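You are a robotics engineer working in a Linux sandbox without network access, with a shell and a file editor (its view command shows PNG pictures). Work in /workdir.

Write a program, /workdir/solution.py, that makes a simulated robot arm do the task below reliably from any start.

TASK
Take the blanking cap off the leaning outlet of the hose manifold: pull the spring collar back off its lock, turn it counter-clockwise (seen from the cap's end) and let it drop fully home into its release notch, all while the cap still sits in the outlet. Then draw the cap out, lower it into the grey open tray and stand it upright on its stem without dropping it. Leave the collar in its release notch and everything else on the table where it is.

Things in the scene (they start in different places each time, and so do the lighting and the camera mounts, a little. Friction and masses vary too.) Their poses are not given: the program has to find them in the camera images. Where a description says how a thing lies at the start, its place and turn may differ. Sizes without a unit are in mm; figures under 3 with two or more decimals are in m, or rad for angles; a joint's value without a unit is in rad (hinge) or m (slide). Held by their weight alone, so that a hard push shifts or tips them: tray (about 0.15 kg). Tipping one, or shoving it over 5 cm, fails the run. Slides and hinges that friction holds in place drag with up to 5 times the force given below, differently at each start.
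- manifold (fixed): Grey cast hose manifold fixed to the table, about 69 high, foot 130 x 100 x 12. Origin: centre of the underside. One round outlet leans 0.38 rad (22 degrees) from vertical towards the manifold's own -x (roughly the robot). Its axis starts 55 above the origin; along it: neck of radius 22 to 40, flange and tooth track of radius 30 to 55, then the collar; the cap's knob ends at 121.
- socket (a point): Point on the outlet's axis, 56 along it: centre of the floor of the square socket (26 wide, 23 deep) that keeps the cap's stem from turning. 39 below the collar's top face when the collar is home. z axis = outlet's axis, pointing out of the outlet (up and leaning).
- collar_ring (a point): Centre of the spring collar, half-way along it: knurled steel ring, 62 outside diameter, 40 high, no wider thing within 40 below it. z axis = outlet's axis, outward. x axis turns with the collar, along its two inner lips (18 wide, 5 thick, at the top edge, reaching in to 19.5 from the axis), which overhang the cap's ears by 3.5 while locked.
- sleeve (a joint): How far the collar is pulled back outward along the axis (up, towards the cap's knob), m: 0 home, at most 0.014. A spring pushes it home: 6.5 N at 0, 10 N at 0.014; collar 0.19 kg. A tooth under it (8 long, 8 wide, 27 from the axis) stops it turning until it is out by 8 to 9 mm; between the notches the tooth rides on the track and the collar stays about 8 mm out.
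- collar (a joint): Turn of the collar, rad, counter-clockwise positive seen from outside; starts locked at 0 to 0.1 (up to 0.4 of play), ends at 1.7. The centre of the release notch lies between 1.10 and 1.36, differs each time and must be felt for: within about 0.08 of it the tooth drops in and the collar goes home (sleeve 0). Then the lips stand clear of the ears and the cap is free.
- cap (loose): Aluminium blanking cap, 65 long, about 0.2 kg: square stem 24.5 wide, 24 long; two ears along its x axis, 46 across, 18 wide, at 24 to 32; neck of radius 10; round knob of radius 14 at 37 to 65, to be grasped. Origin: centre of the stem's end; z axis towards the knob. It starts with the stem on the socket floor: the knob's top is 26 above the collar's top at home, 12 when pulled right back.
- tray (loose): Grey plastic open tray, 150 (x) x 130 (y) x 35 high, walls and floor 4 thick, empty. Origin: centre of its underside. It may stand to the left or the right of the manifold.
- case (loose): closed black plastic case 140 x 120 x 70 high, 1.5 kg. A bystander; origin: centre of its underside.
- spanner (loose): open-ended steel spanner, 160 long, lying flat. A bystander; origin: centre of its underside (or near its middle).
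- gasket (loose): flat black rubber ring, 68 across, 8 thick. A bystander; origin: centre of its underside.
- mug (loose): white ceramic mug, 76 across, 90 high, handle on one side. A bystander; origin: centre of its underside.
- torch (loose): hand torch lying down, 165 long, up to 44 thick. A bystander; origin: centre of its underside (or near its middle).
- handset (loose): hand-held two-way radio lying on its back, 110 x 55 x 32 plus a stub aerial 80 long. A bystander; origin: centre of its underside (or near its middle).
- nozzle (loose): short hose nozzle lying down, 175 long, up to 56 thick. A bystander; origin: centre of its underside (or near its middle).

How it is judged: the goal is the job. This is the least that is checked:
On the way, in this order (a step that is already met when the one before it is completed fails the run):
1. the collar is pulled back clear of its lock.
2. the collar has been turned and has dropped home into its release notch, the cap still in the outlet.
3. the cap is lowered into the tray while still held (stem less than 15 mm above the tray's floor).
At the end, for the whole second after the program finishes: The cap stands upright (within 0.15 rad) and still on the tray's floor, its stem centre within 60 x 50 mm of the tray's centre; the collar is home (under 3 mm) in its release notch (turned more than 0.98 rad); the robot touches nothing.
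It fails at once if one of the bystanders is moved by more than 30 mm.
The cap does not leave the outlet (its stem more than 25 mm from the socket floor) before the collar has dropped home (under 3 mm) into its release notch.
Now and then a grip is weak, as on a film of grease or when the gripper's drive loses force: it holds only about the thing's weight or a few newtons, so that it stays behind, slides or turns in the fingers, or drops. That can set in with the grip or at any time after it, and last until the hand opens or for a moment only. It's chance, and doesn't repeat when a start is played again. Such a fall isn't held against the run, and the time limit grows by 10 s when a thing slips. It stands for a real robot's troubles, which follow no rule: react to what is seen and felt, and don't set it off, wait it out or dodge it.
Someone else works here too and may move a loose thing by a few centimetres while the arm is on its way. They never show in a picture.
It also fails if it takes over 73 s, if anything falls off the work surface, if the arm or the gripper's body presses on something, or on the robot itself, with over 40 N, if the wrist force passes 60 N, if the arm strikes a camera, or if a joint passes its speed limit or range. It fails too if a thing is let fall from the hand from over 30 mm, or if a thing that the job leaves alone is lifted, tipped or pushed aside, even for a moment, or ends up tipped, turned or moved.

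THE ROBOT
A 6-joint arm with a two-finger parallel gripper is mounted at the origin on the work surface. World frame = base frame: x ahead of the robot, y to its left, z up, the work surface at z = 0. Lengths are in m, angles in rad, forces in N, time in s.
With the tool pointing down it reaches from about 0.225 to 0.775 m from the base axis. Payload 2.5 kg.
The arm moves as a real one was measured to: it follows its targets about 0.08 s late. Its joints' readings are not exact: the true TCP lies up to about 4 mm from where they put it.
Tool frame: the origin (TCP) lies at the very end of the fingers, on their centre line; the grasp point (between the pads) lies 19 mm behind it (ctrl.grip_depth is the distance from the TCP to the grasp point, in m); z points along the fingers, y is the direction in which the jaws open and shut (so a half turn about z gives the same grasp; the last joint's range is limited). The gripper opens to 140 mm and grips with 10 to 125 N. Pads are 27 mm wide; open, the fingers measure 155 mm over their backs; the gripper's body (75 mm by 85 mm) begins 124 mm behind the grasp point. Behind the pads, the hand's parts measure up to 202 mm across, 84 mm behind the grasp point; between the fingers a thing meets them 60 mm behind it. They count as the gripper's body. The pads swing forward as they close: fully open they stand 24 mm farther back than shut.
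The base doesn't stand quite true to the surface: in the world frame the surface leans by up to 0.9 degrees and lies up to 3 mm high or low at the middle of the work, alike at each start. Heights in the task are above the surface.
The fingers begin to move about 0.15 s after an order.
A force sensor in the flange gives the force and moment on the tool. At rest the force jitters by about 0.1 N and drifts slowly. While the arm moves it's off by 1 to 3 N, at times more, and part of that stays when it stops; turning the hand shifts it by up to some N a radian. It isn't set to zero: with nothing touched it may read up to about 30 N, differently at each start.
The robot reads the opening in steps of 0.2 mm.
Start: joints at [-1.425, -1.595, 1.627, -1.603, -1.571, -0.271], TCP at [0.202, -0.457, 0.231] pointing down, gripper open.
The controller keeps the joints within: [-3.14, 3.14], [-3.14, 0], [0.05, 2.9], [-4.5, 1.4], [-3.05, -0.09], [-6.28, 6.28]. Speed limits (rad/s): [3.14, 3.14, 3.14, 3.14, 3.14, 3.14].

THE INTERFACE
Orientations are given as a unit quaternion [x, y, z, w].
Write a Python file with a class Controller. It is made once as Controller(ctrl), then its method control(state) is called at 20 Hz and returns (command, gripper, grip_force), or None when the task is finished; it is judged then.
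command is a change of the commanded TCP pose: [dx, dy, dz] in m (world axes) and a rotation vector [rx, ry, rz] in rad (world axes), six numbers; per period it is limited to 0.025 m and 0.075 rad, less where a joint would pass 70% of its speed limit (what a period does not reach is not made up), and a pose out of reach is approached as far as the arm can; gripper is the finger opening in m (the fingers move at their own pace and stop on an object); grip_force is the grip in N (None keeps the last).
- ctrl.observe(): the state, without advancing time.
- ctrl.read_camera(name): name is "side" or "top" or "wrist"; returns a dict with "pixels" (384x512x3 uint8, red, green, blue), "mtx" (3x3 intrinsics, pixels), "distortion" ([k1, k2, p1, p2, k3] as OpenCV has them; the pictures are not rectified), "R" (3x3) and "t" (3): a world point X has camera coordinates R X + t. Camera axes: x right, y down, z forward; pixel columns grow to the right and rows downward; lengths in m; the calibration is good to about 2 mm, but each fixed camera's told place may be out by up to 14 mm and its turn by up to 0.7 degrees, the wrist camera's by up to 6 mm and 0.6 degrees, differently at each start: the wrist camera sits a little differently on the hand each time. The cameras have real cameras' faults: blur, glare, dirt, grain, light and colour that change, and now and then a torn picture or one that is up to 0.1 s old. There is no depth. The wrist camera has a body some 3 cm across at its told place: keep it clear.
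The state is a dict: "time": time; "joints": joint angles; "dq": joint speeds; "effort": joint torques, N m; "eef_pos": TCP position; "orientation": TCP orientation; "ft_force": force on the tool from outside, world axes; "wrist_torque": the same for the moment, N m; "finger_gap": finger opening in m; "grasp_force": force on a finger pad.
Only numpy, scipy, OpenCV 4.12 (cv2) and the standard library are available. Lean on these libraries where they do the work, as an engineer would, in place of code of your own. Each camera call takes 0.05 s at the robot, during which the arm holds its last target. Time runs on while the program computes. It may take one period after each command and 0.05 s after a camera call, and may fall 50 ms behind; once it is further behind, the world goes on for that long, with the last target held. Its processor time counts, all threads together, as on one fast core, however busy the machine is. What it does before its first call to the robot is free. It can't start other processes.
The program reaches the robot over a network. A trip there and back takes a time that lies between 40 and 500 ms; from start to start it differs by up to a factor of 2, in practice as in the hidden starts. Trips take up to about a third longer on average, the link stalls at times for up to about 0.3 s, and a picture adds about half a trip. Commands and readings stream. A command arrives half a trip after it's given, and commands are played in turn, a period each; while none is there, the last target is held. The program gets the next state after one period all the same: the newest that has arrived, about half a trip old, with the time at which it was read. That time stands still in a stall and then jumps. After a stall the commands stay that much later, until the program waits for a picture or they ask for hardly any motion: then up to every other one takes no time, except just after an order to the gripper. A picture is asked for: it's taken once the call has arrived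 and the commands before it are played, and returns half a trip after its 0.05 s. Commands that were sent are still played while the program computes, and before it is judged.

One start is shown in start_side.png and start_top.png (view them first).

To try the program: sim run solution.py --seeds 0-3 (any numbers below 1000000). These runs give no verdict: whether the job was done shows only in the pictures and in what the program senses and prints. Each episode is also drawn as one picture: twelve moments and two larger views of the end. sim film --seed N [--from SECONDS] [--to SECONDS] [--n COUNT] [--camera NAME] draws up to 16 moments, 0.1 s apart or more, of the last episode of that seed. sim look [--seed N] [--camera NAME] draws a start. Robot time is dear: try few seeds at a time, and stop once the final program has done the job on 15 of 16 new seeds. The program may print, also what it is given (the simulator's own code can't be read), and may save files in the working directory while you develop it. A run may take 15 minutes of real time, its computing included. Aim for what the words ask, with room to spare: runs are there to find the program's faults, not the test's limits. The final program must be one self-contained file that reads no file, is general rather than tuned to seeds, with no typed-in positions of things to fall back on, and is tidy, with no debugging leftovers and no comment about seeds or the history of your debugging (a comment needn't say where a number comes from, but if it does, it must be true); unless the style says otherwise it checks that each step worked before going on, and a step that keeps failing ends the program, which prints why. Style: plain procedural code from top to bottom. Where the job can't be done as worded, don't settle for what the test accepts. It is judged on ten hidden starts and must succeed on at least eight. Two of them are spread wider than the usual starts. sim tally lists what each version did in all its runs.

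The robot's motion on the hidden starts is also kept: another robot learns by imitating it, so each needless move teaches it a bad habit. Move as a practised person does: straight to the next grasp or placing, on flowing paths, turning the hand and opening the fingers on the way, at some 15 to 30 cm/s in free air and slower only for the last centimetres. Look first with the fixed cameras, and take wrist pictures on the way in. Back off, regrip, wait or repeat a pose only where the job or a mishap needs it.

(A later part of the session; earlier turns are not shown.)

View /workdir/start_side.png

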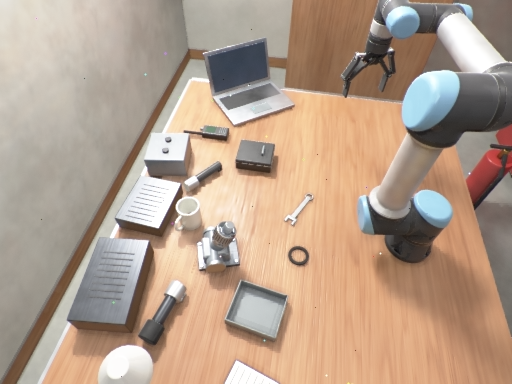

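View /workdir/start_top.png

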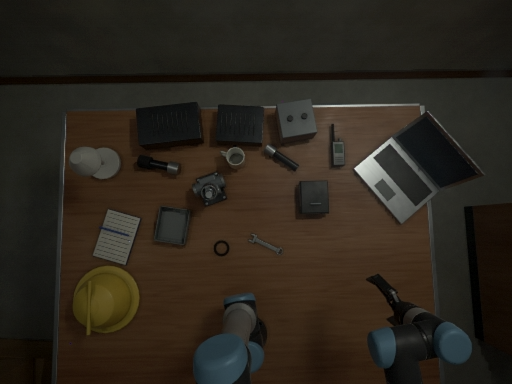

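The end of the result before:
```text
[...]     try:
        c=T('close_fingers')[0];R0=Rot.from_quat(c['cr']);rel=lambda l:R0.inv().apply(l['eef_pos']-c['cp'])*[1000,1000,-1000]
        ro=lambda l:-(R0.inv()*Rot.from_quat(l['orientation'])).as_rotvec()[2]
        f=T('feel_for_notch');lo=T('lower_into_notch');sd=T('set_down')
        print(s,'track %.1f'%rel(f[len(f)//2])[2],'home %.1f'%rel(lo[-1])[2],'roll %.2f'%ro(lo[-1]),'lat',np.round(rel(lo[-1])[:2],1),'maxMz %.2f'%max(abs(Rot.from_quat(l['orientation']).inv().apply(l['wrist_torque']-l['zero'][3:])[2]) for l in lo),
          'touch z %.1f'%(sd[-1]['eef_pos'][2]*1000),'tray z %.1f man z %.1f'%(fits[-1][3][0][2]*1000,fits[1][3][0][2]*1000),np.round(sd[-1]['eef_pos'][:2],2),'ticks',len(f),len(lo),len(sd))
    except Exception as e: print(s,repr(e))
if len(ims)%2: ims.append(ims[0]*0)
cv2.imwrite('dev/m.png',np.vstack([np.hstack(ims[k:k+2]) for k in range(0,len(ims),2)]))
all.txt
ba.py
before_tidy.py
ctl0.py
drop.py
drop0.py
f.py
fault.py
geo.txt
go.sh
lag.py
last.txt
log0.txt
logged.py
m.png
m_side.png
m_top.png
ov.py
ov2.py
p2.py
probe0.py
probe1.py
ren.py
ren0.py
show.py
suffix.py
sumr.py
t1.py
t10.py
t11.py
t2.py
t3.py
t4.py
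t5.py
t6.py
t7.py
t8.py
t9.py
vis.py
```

```bash
cd /workdir && md5sum solution.py && sim run solution.py --seeds 200-203 | tee dev/acc1.txt
```

```text
54d0bc677dcb053ec2e1c2934a8b9105  solution.py
seed 200: ran (17.38 s, 0.44 s of it while the program computed)
  peaks (forces smoothed over 0.04 s; joint_speed as a share of its limit): {'wrist_N': 14.99, 'joint_speed': 0.29}
  printed:
    The collar is home in its release notch.
    The cap stands in the tray.
seed 201: ran (16.94 s, 0.33 s of it while the program computed)
  peaks (forces smoothed over 0.04 s; joint_speed as a share of its limit): {'wrist_N': 16.15, 'joint_speed': 0.31}
  printed:
    The collar is home in its release notch.
    The cap stands in the tray.
seed 202: ran (17.95 s, 0.38 s of it while the program computed)
  peaks (forces smoothed over 0.04 s; joint_speed as a share of its limit): {'wrist_N': 16.4, 'joint_speed': 0.32}
  printed:
    The collar is home in its release notch.
    The cap stands in the tray.
seed 203: ran (18.01 s, 0.34 s of it while the program computed)
  peaks (forces smoothed over 0.04 s; joint_speed as a share of its limit): {'wrist_N': 11.23, 'joint_speed': 0.28}; upsets: ['tray was moved 23 mm at 12.5 s']
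  printed:
    The collar is home in its release notch.
    The cap stands in the tray.
seed 200 drawn, picture: /workdir/pics/film_93_200.png
seed 201 drawn, picture: /workdir/pics/film_93_201.png
seed 202 drawn, picture: /workdir/pics/film_93_202.png
seed 203 drawn, picture: /workdir/pics/film_93_203.png
4 run
```

View /workdir/pics/film_93_200.png

```bash
cd /workdir && python3 -c "
import cv2;print(cv2.imread('pics/film_93_200.png').shape)"
```

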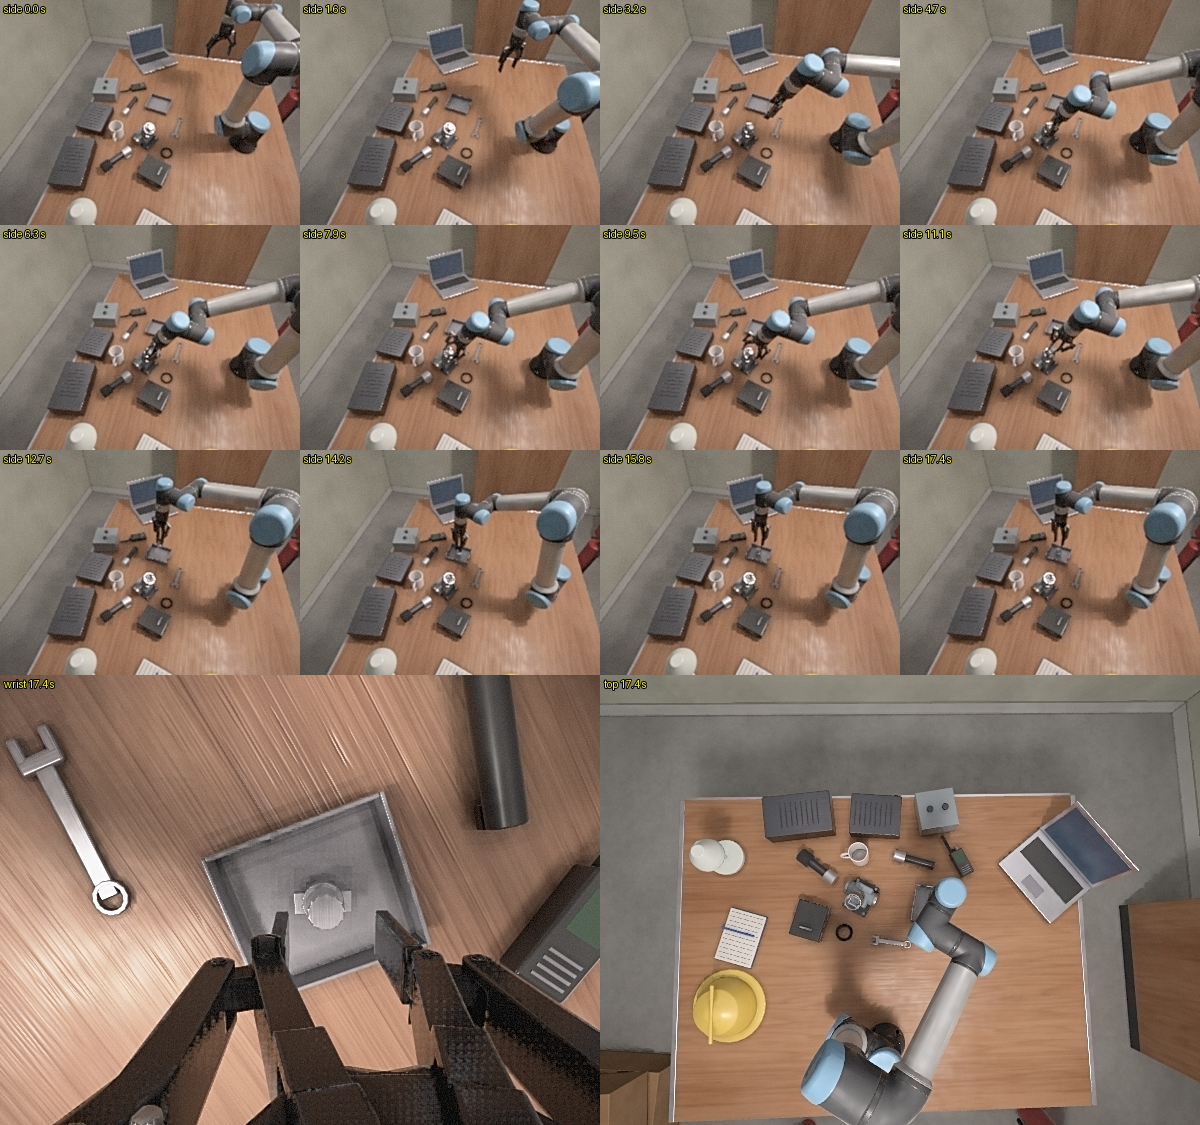

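```text
(1125, 1200, 3)
```

```bash
cd /workdir && sim run solution.py --seeds 204-207 | tee dev/acc2.txt
cat > dev/ends.py <<'E'
import sys,glob,cv2,numpy as np
rows=[]
for s in sys.argv[1:]:
    f=sorted(glob.glob(f'pics/film_*_{s}.png'),key=lambda p:int(p.split('_')[1]))[-1]
    im=cv2.imread(f)
    w=im[675+60:675+380,130:500]
    a=cv2.resize(im[30:210,40:240],(356,320),interpolation=cv2.INTER_CUBIC); b=cv2.resize(im[480:660,940:1140],(356,320),interpolation=cv2.INTER_CUBIC)
    t=im[675+90:675+410,720:1080]
    r=np.ascontiguousarray(np.hstack([a,b,w,t])); cv2.putText(r,s,(5,22),0,.7,(0,255,0),2); rows.append(r)
cv2.imwrite('dev/m.png',np.vstack(rows))
E
python3 dev/ends.py 201 202 203 204; cp dev/m.png dev/m1.png;  python3 dev/ends.py 205 206 207
```

View /workdir/dev/m1.png

View /workdir/dev/m.png

```text
seed 204: ran (16.87 s, 0.56 s of it while the program computed)
  peaks (forces smoothed over 0.04 s; joint_speed as a share of its limit): {'wrist_N': 17.41, 'joint_speed': 0.33}
  printed:
    The collar is home in its release notch.
    The cap stands in the tray.
seed 205: ran (16.92 s, 0.53 s of it while the program computed)
  peaks (forces smoothed over 0.04 s; joint_speed as a share of its limit): {'wrist_N': 13.5, 'joint_speed': 0.28}; upsets: ['tray was moved 21 mm at 12.0 s']
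  printed:
    The collar is home in its release notch.
    The cap stands in the tray.
seed 206: ran (17.29 s, 1.11 s of it while the program computed)
  peaks (forces smoothed over 0.04 s; joint_speed as a share of its limit): {'wrist_N': 17.25, 'joint_speed': 0.4}; upsets: ['tray was moved 22 mm at 11.8 s']
  printed:
    The collar is home in its release notch.
    The cap stands in the tray.
seed 207: ran (17.14 s, 0.83 s of it while the program computed)
  peaks (forces smoothed over 0.04 s; joint_speed as a share of its limit): {'wrist_N': 12.04, 'joint_speed': 0.28}; upsets: ['tray was moved 16 mm at 12.0 s']
  printed:
    The collar is home in its release notch.
    The cap stands in the tray.
seed 204 drawn, picture: /workdir/pics/film_97_204.png
seed 205 drawn, picture: /workdir/pics/film_97_205.png
seed 206 drawn, picture: /workdir/pics/film_97_206.png
seed 207 drawn, picture: /workdir/pics/film_97_207.png
4 run
```

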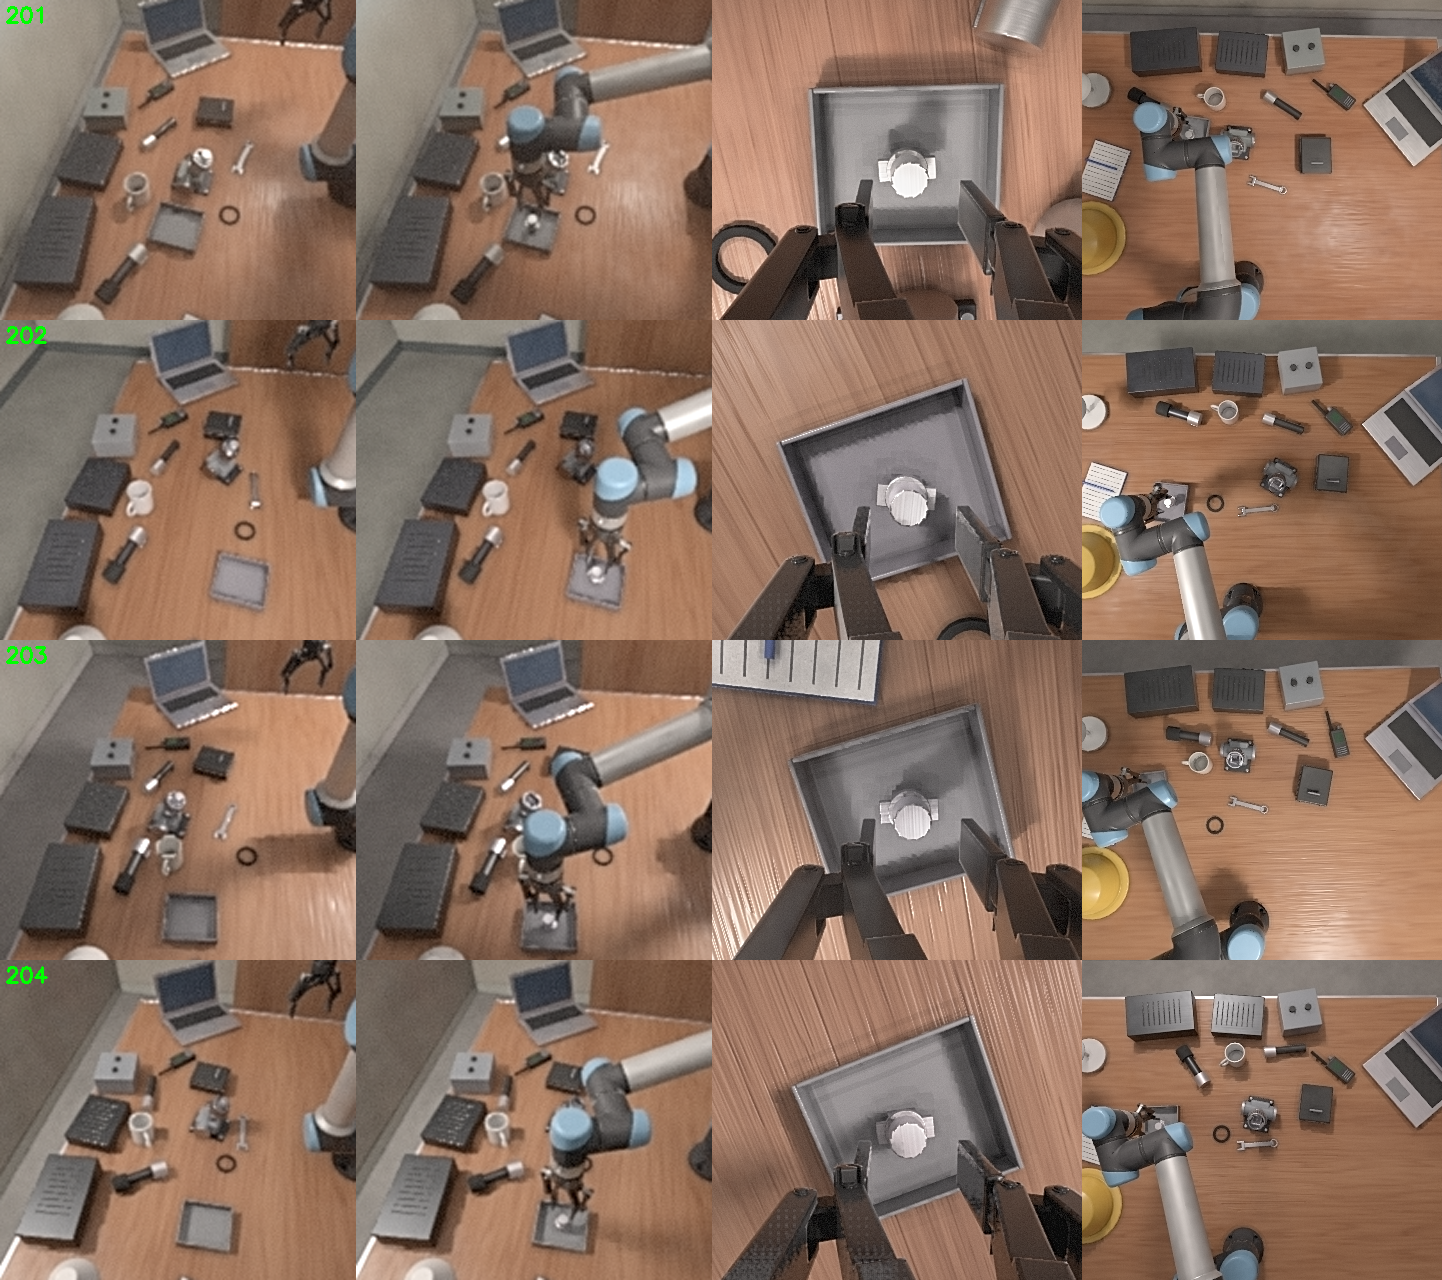

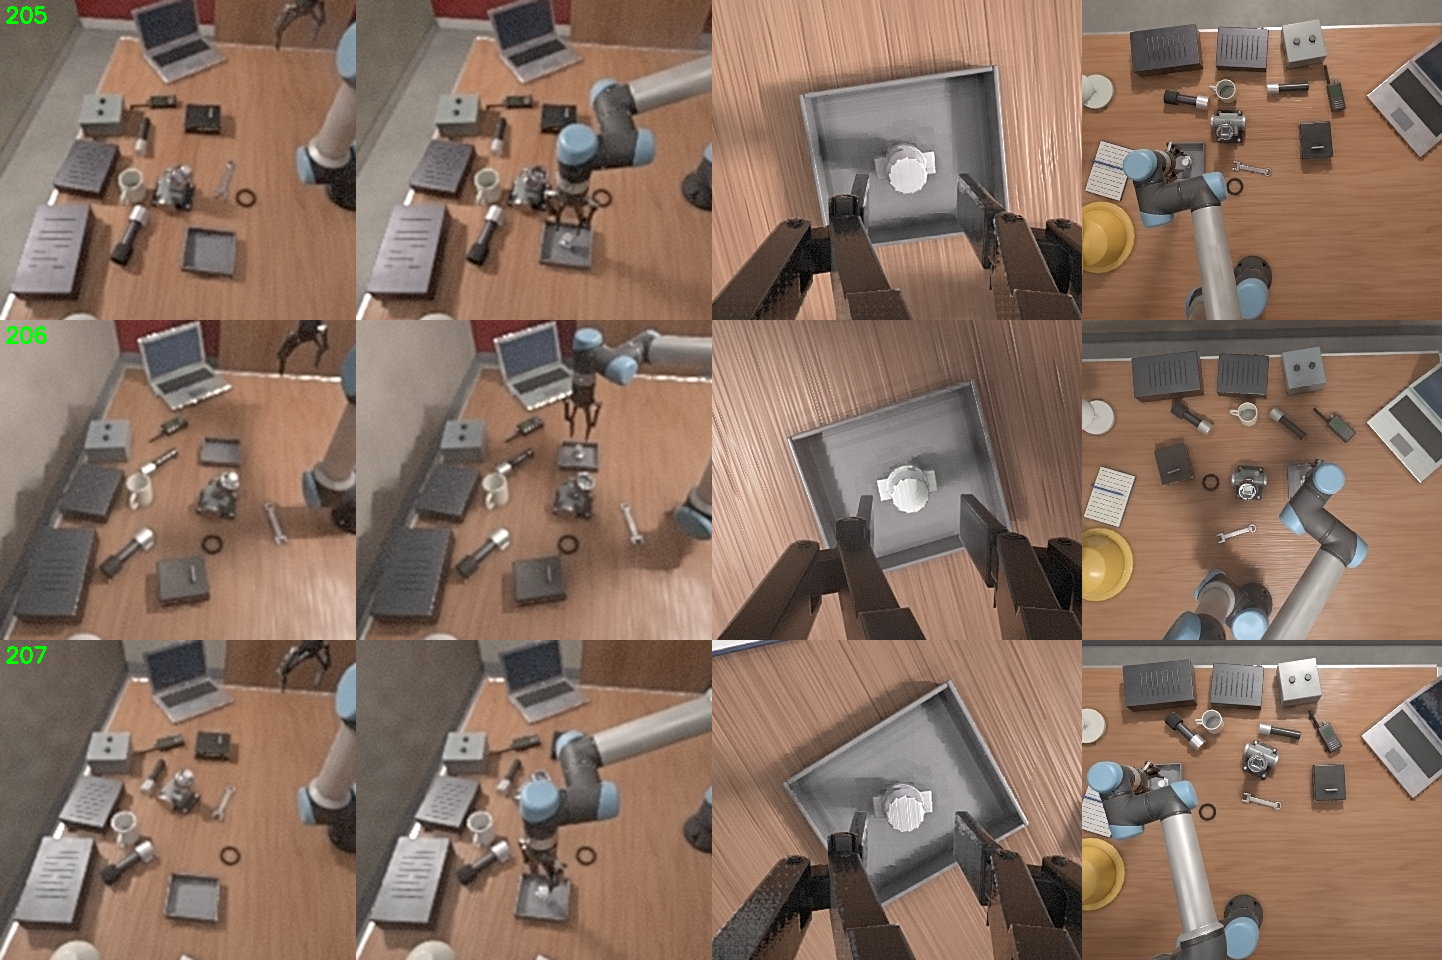

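```bash
cd /workdir && sim run solution.py --seeds 208-211 | tee dev/acc3.txt; python3 dev/ends.py 208 209 210 211
```

View /workdir/dev/m.png

```text
seed 208: ran (17.52 s, 0.55 s of it while the program computed)
  peaks (forces smoothed over 0.04 s; joint_speed as a share of its limit): {'wrist_N': 18.44, 'joint_speed': 0.29}
  printed:
    The collar is home in its release notch.
    The cap stands in the tray.
seed 209: ran (17.18 s, 0.69 s of it while the program computed)
  peaks (forces smoothed over 0.04 s; joint_speed as a share of its limit): {'wrist_N': 15.94, 'joint_speed': 0.28}
  printed:
    The collar is home in its release notch.
    The cap stands in the tray.
seed 210: ran (17.92 s, 0.67 s of it while the program computed)
  peaks (forces smoothed over 0.04 s; joint_speed as a share of its limit): {'wrist_N': 12.03, 'joint_speed': 0.29}; upsets: ['tray was moved 23 mm at 12.6 s']
  printed:
    The collar is home in its release notch.
    The cap stands in the tray.
seed 211: ran (18.92 s, 0.41 s of it while the program computed)
  peaks (forces smoothed over 0.04 s; joint_speed as a share of its limit): {'wrist_N': 14.8, 'joint_speed': 0.28}; upsets: ['tray was moved 22 mm at 14.2 s']
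  printed:
    The collar is home in its release notch.
    Gripping again: the cap slipped in the outlet.
    The cap stands in the tray.
seed 208 drawn, picture: /workdir/pics/film_101_208.png
seed 209 drawn, picture: /workdir/pics/film_101_209.png
seed 210 drawn, picture: /workdir/pics/film_101_210.png
seed 211 drawn, picture: /workdir/pics/film_101_211.png
4 run
```

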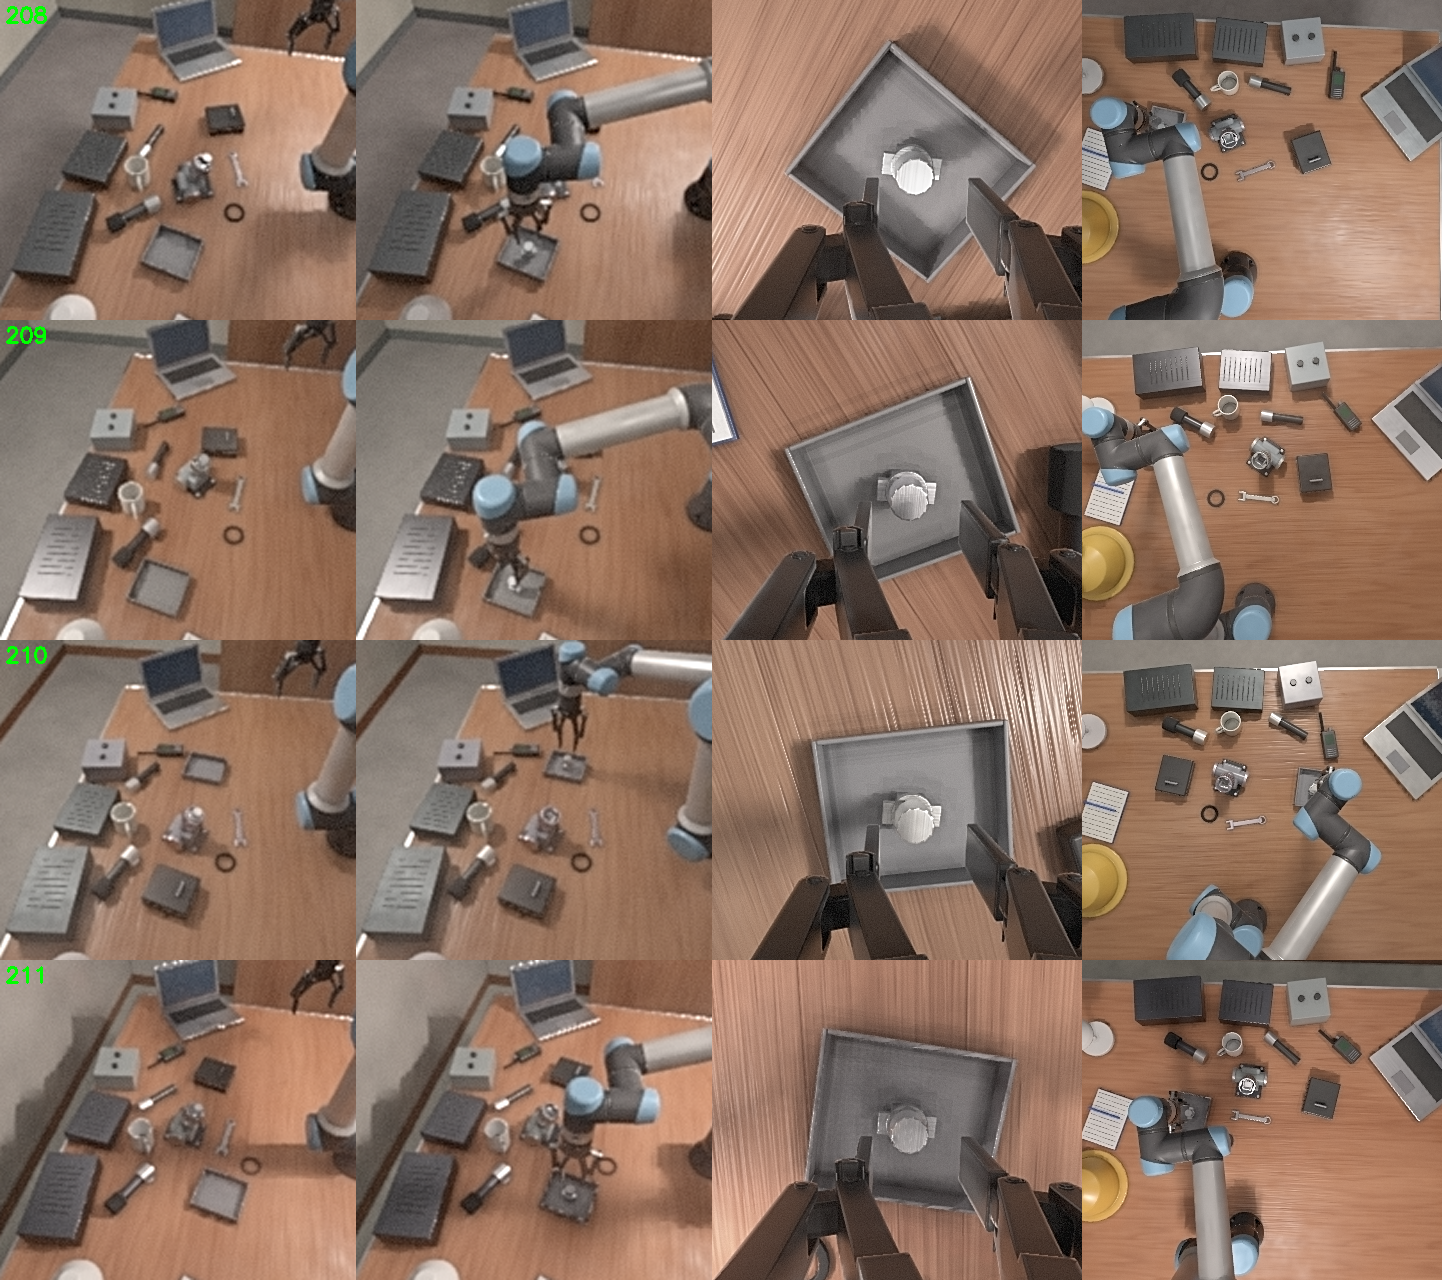

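```bash
cd /workdir && sim film --seed 211 --from 9.8 --to 12.8 --n 16 --camera wrist; sim run solution.py --seeds 212-215 | tee dev/acc4.txt; python3 dev/ends.py 212 213 214 215
```

View /workdir/dev/m.png

```text
picture: /workdir/pics/part_1_211.png
seed 212: ran (18.17 s, 0.62 s of it while the program computed)
  peaks (forces smoothed over 0.04 s; joint_speed as a share of its limit): {'wrist_N': 18.75, 'joint_speed': 0.29}
  printed:
    The collar is home in its release notch.
    The cap stands in the tray.
seed 213: ran (16.65 s, 0.78 s of it while the program computed)
  peaks (forces smoothed over 0.04 s; joint_speed as a share of its limit): {'wrist_N': 14.77, 'joint_speed': 0.3}
  printed:
    The collar is home in its release notch.
    The cap stands in the tray.
seed 214: ran (27.32 s, 1.43 s of it while the program computed)
  peaks (forces smoothed over 0.04 s; joint_speed as a share of its limit): {'wrist_N': 18.75, 'joint_speed': 0.43}; upsets: ['tray was moved 24 mm at 12.0 s']
  printed:
    The collar is home in its release notch.
    The cap has fallen: picking it up.
    The cap stands in the tray.
seed 215: ran (18.34 s, 0.68 s of it while the program computed)
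  peaks (forces smoothed over 0.04 s; joint_speed as a share of its limit): {'wrist_N': 18.89, 'joint_speed': 0.35}; upsets: ['tray was moved 25 mm at 13.6 s']
  printed:
    The collar is home in its release notch.
    Gripping again: the cap slipped in the outlet.
    The cap stands in the tray.
seed 212 drawn, picture: /workdir/pics/film_105_212.png
seed 213 drawn, picture: /workdir/pics/film_105_213.png
seed 214 drawn, picture: /workdir/pics/film_105_214.png
seed 215 drawn, picture: /workdir/pics/film_105_215.png
4 run
```

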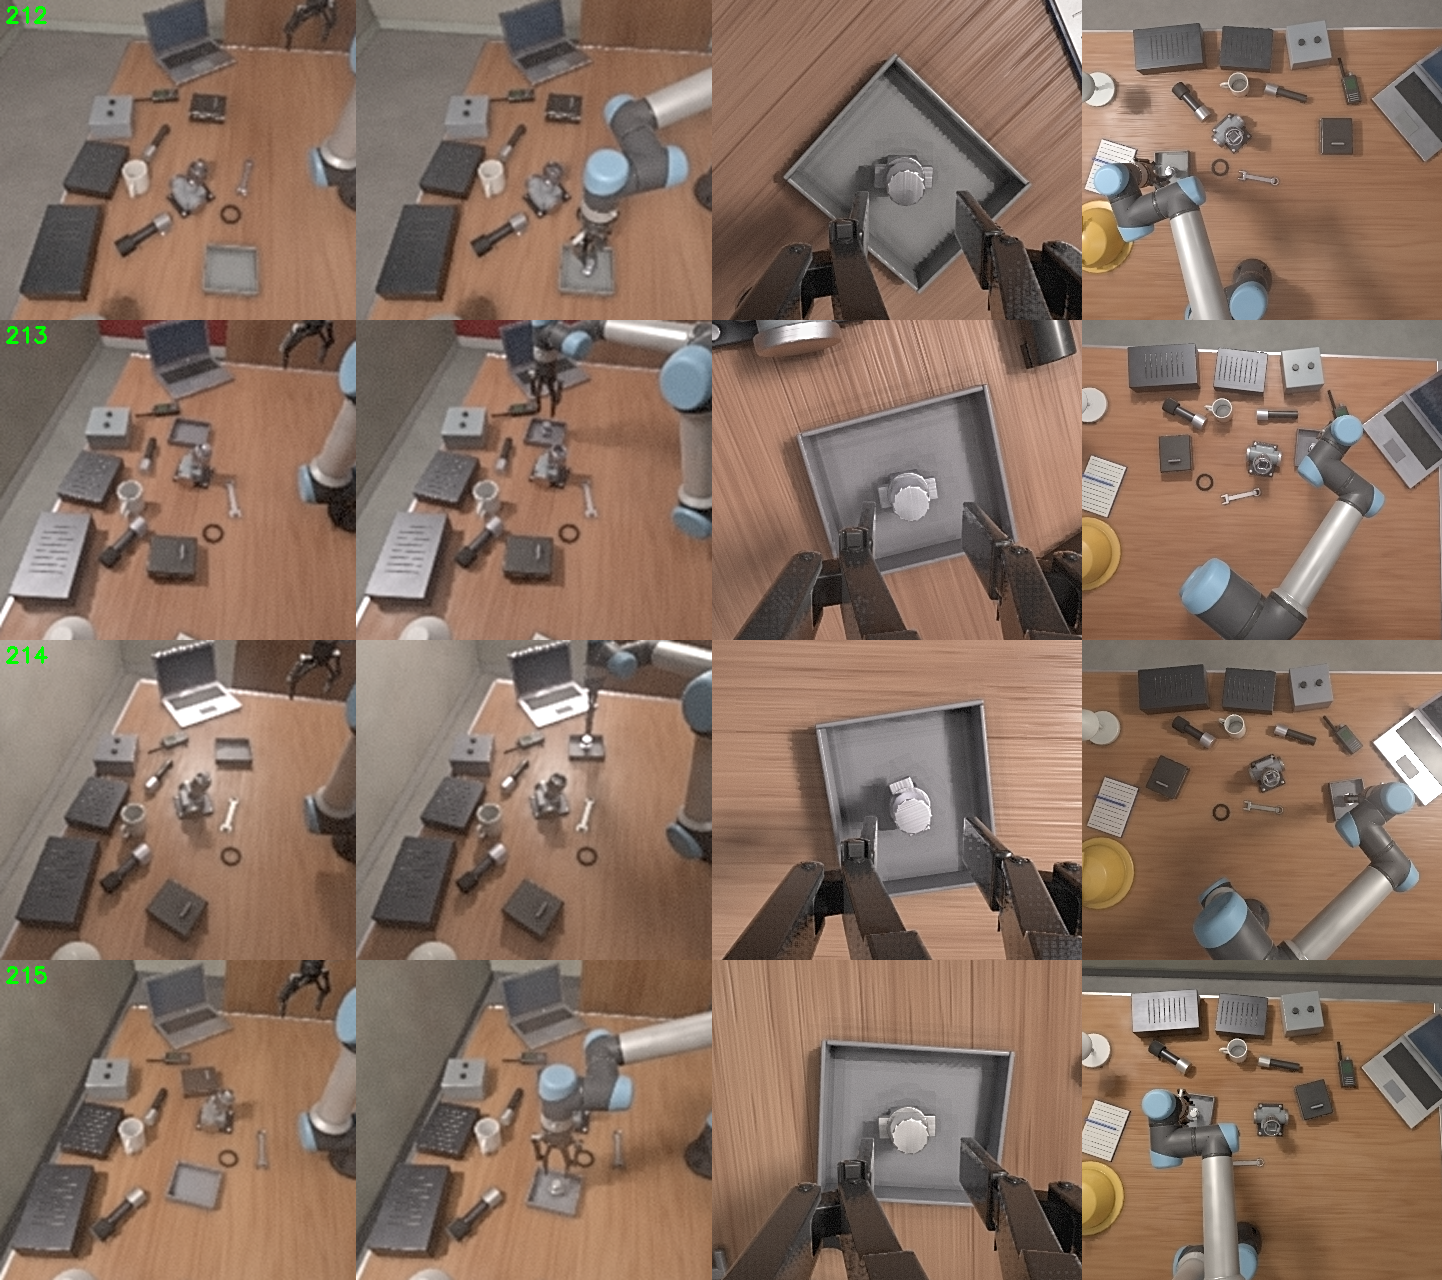

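```bash
cd /workdir && sim film --seed 214 --from 10.3 --to 14.8 --n 16 --camera wrist; sim film --seed 214 --from 14.8 --to 27 --n 16 --camera wrist;  sim film --seed 215 --from 9.6 --to 12.6 --n 16 --camera wrist; ls -t pics | head -4
```

View /workdir/pics/part_1_211.png

```text
picture: /workdir/pics/part_2_214.png
picture: /workdir/pics/part_3_214.png
picture: /workdir/pics/part_4_215.png
part_4_215.png
part_3_214.png
part_2_214.png
film_105_215.png
```

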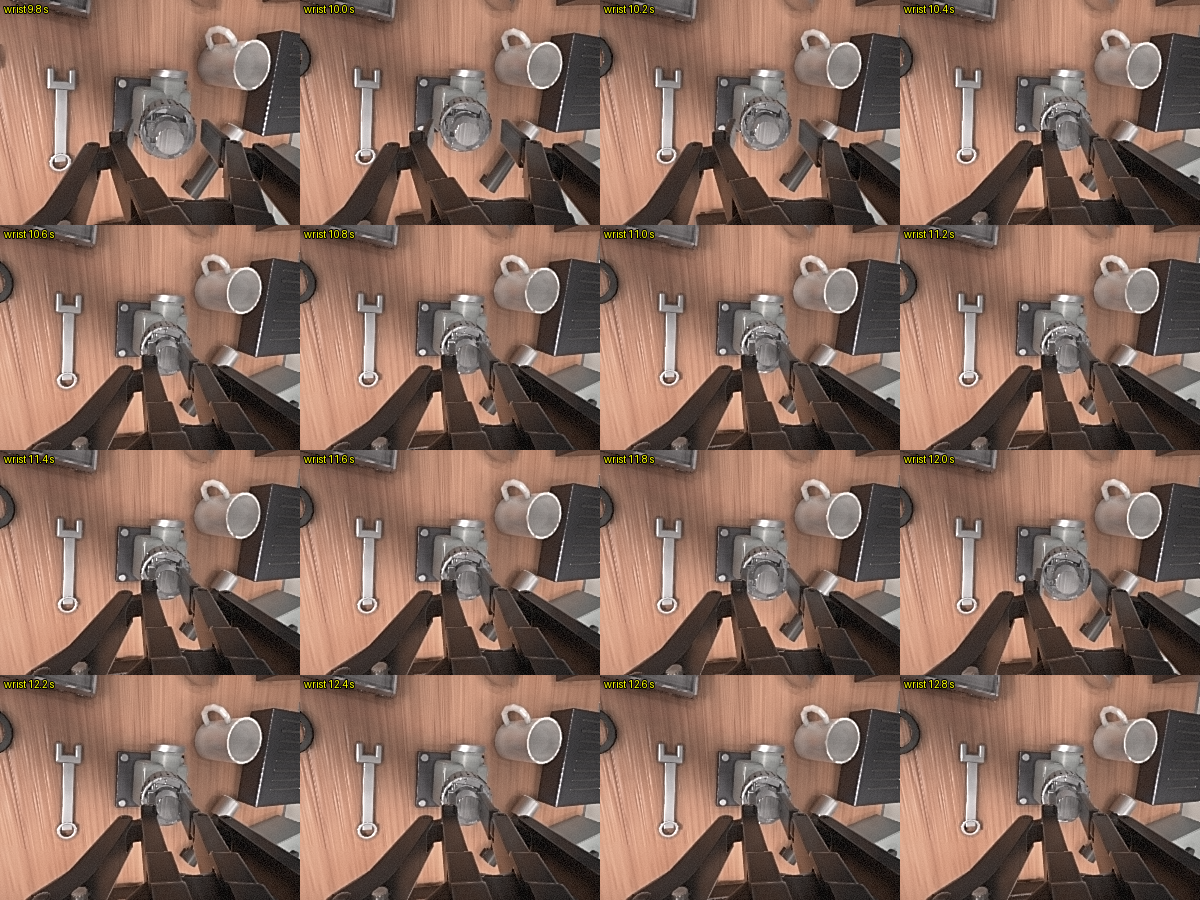

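View /workdir/pics/part_2_214.png

View /workdir/pics/part_3_214.png

View /workdir/pics/part_4_215.png

```bash
cd /workdir && python3 - <<'E'
import pickle,glob,numpy as np
for f in sorted(glob.glob('data/run_*.pkl'),key=lambda p:int(p[9:-4])):
    try:
        log=pickle.load(open(f,'rb'))[0]
    except Exception as e: print(f,e);continue
    d=[l for l in log if l['tag']=='draw_cap']
    c=[l for l in log if l['tag']=='carry_to_tray']
    print(f,' '.join('%d'%l['grasp_force'] for l in d[:26]),'|',' '.join('%d'%l['grasp_force'] for l in c[:40:3]))
E
grep -n "seed 24" -A12 dev/all.txt | head -40
```

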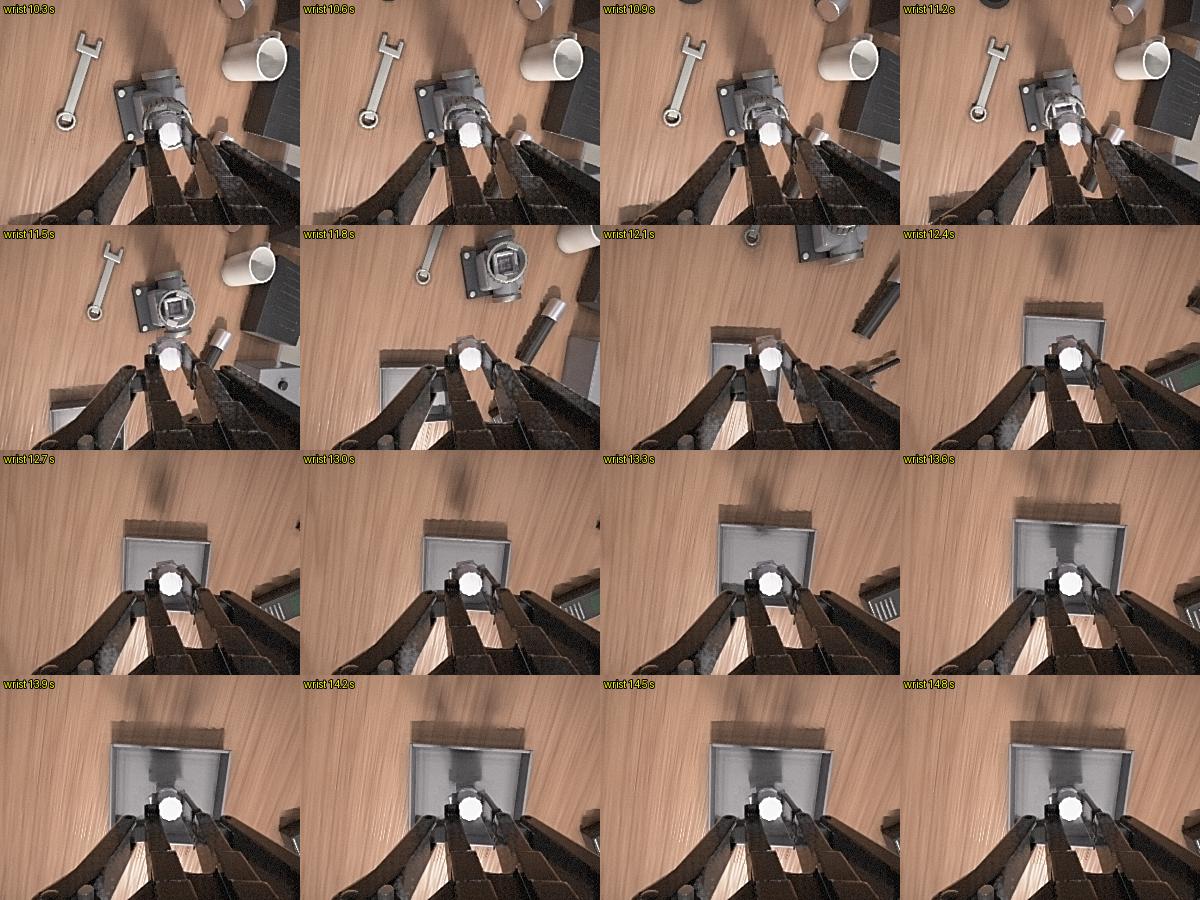

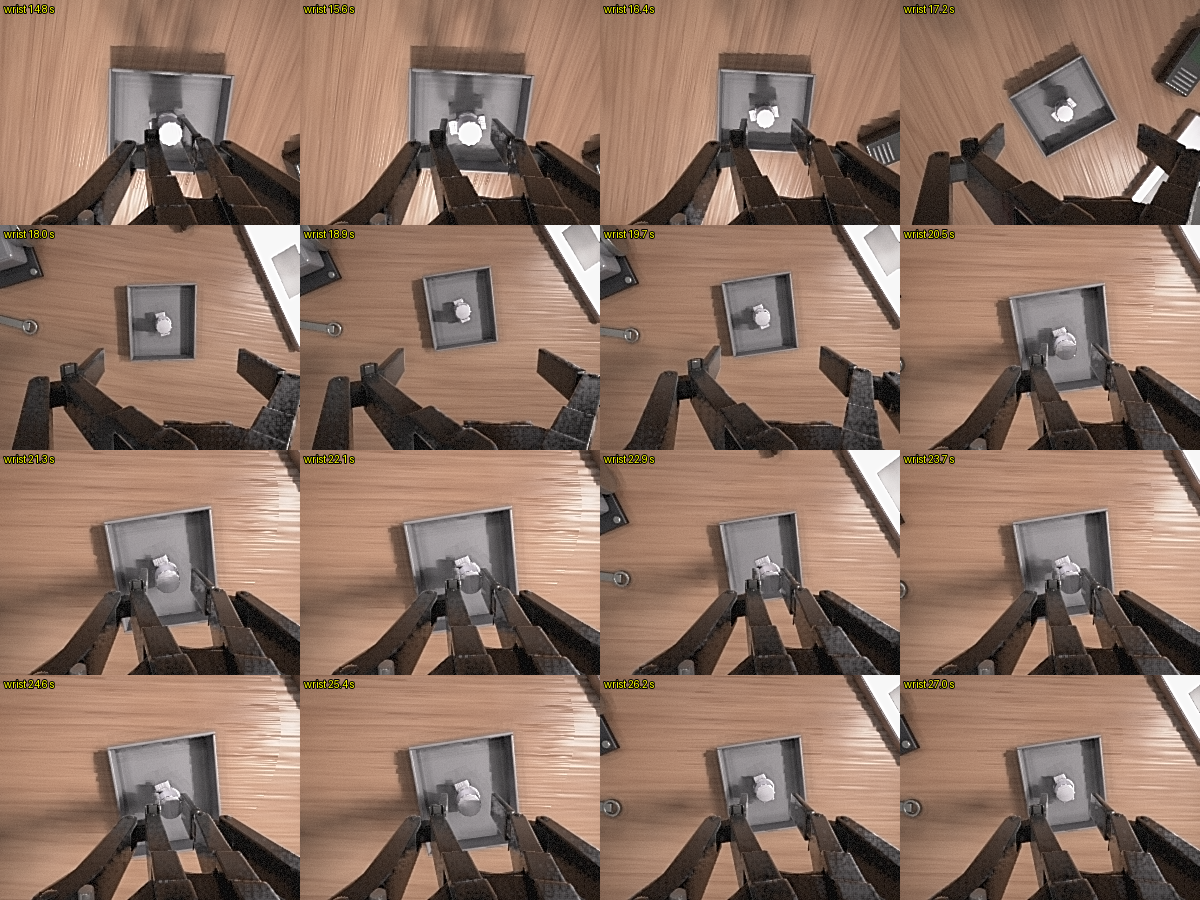

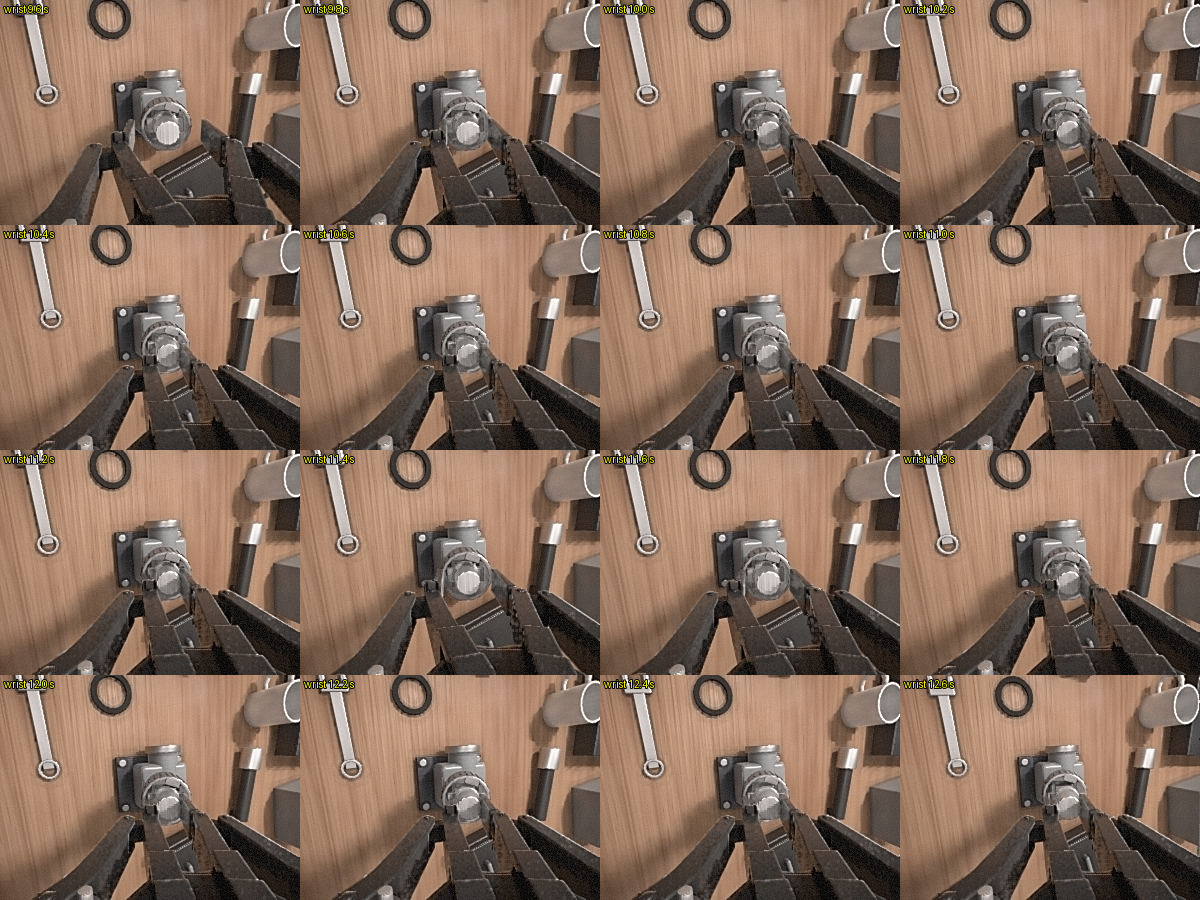

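```text
data/run_0.pkl 23 23 22 22 22 22 22 22 22 22 22 22 22 22 22 22 22 22 22 | 
data/run_1.pkl 22 22 22 22 22 22 22 22 22 22 22 22 22 22 22 22 22 22 22 | 
data/run_2.pkl 22 21 21 21 21 21 21 21 21 21 21 21 21 21 21 21 21 21 21 | 
data/run_4.pkl 15 22 22 22 22 22 22 22 22 22 22 22 22 22 22 22 22 22 22 | 
data/run_5.pkl 22 22 22 22 22 22 22 22 22 22 22 22 22 22 22 22 22 22 22 | 
data/run_6.pkl 22 22 22 22 22 22 22 22 22 22 22 22 22 22 22 22 22 22 22 | 
data/run_7.pkl 22 22 22 21 21 21 21 21 21 21 21 21 21 21 21 21 21 21 21 | 
data/run_8.pkl 22 22 22 22 22 22 22 22 22 22 22 22 22 22 22 22 22 22 22 | 
data/run_9.pkl 22 22 22 21 21 21 21 21 21 21 21 21 21 21 21 21 21 21 21 | 
data/run_10.pkl 22 22 22 22 22 22 22 22 22 22 22 22 22 22 22 22 22 22 22 | 
data/run_11.pkl 15 22 22 22 22 22 22 22 22 22 22 22 22 22 22 22 22 22 22 | 
data/run_12.pkl  | 
data/run_13.pkl  | 
data/run_14.pkl  | 
data/run_15.pkl  | 
data/run_20.pkl 15 15 22 22 22 0 0 0 0 0 0 0 0 0 0 0 0 0 0 17 17 22 22 22 22 22 | 0 22 22 22 22 22 22 22 22 22 22
data/run_21.pkl  | 
data/run_22.pkl 15 15 22 22 22 22 22 22 22 22 22 22 22 22 22 22 22 22 22 | 22 22 22 22 22 22 22 22 17 44 44 44 44 44
data/run_23.pkl 15 15 22 22 22 22 22 22 22 22 22 22 22 22 22 22 22 22 22 | 22 22 22 22 22 22 22 22 22 22 22
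data/run_24.pkl 13 23 22 22 22 21 20 16 15 14 12 11 10 8 13 17 22 22 22 22 13 23 22 22 22 22 | 22 22 22 22 22 22 22 22 22 22 22 22 22
data/run_25.pkl 15 15 22 22 22 22 22 22 22 22 22 22 22 22 22 22 22 22 22 | 22 22 22 22 22 22 22 22 22 22
data/run_26.pkl 13 23 22 22 22 22 22 22 22 22 22 22 22 22 22 22 22 22 22 | 22 22 22 22 22 22 22 22
data/run_27.pkl 14 23 22 22 22 22 22 22 22 22 22 22 22 22 22 22 22 22 22 | 22 22 22 22 22 22 22 22
344:seed 24: ran (19.77 s, 0.4 s of it while the program computed)
345-  peaks (forces smoothed over 0.04 s; joint_speed as a share of its limit): {'wrist_N': 15.81, 'joint_speed': 0.34}; upsets: ['tray was moved 35 mm at 14.6 s']
346-  printed:
347-      fit ['PADS'] [ 4.3 -4.2  1.7] d [ 4. -4.  2.] yaw -0.006 d -0.006 q 0.81
348-      table [([0.5, -0.05], 0.41), ([0.73, 0.08], 0.25), ([0.43, 0.34], 0.23)]
349-      table [([0.42, 0.35], 0.73)]
350-      fit ['MANIFOLD'] [499.6 -53.7  -2.9] d [ 2. -5. -3.] yaw -0.393 d -0.009 q 0.38
351-    Gripping again: the cap stayed in the outlet.
352-    Gripping again: the cap is held back.
353-    The collar is home in its release notch.
354-      fit ['TRAY'] [400.8 328.2  -1.3] d [-24. -20.   2.] yaw 0.164 d -0.012 q 0.34
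355-    The cap stands in the tray.
356-    id 5440614
357:seed 24 drawn, picture: /workdir/pics/film_45_24.png
358-1 run
359-seed 25: ran (20.59 s, 0.54 s of it while the program computed)
360-  peaks (forces smoothed over 0.04 s; joint_speed as a share of its limit): {'wrist_N': 29.85, 'joint_speed': 0.31}
361-  printed:
362-      fit ['PADS'] [-3.2 -3.5 -0.1] d [-3. -4. -0.] yaw -0.008 d -0.008 q 0.79
363-      table [([0.48, -0.13], 0.32), ([0.75, 0.04], 0.19), ([0.43, -0.38], 0.17)]
364-      table [([0.42, -0.39], 0.75)]
365-      fit ['MANIFOLD'] [ 484.4 -138.3   -3.6] d [ 9. -7. -4.] yaw -0.230 d 0.004 q 0.40
366-    Gripping again: the collar slipped or caught while it was turned.
367-    The collar is home in its release notch.
368-      fit ['TRAY'] [ 434.3 -397.1   -3.9] d [ 9. -9. -0.] yaw -0.079 d -0.030 q 0.42
369-      cap 2 [ 389. -406.    0.] yaw 4.68 q 0.39 True
```

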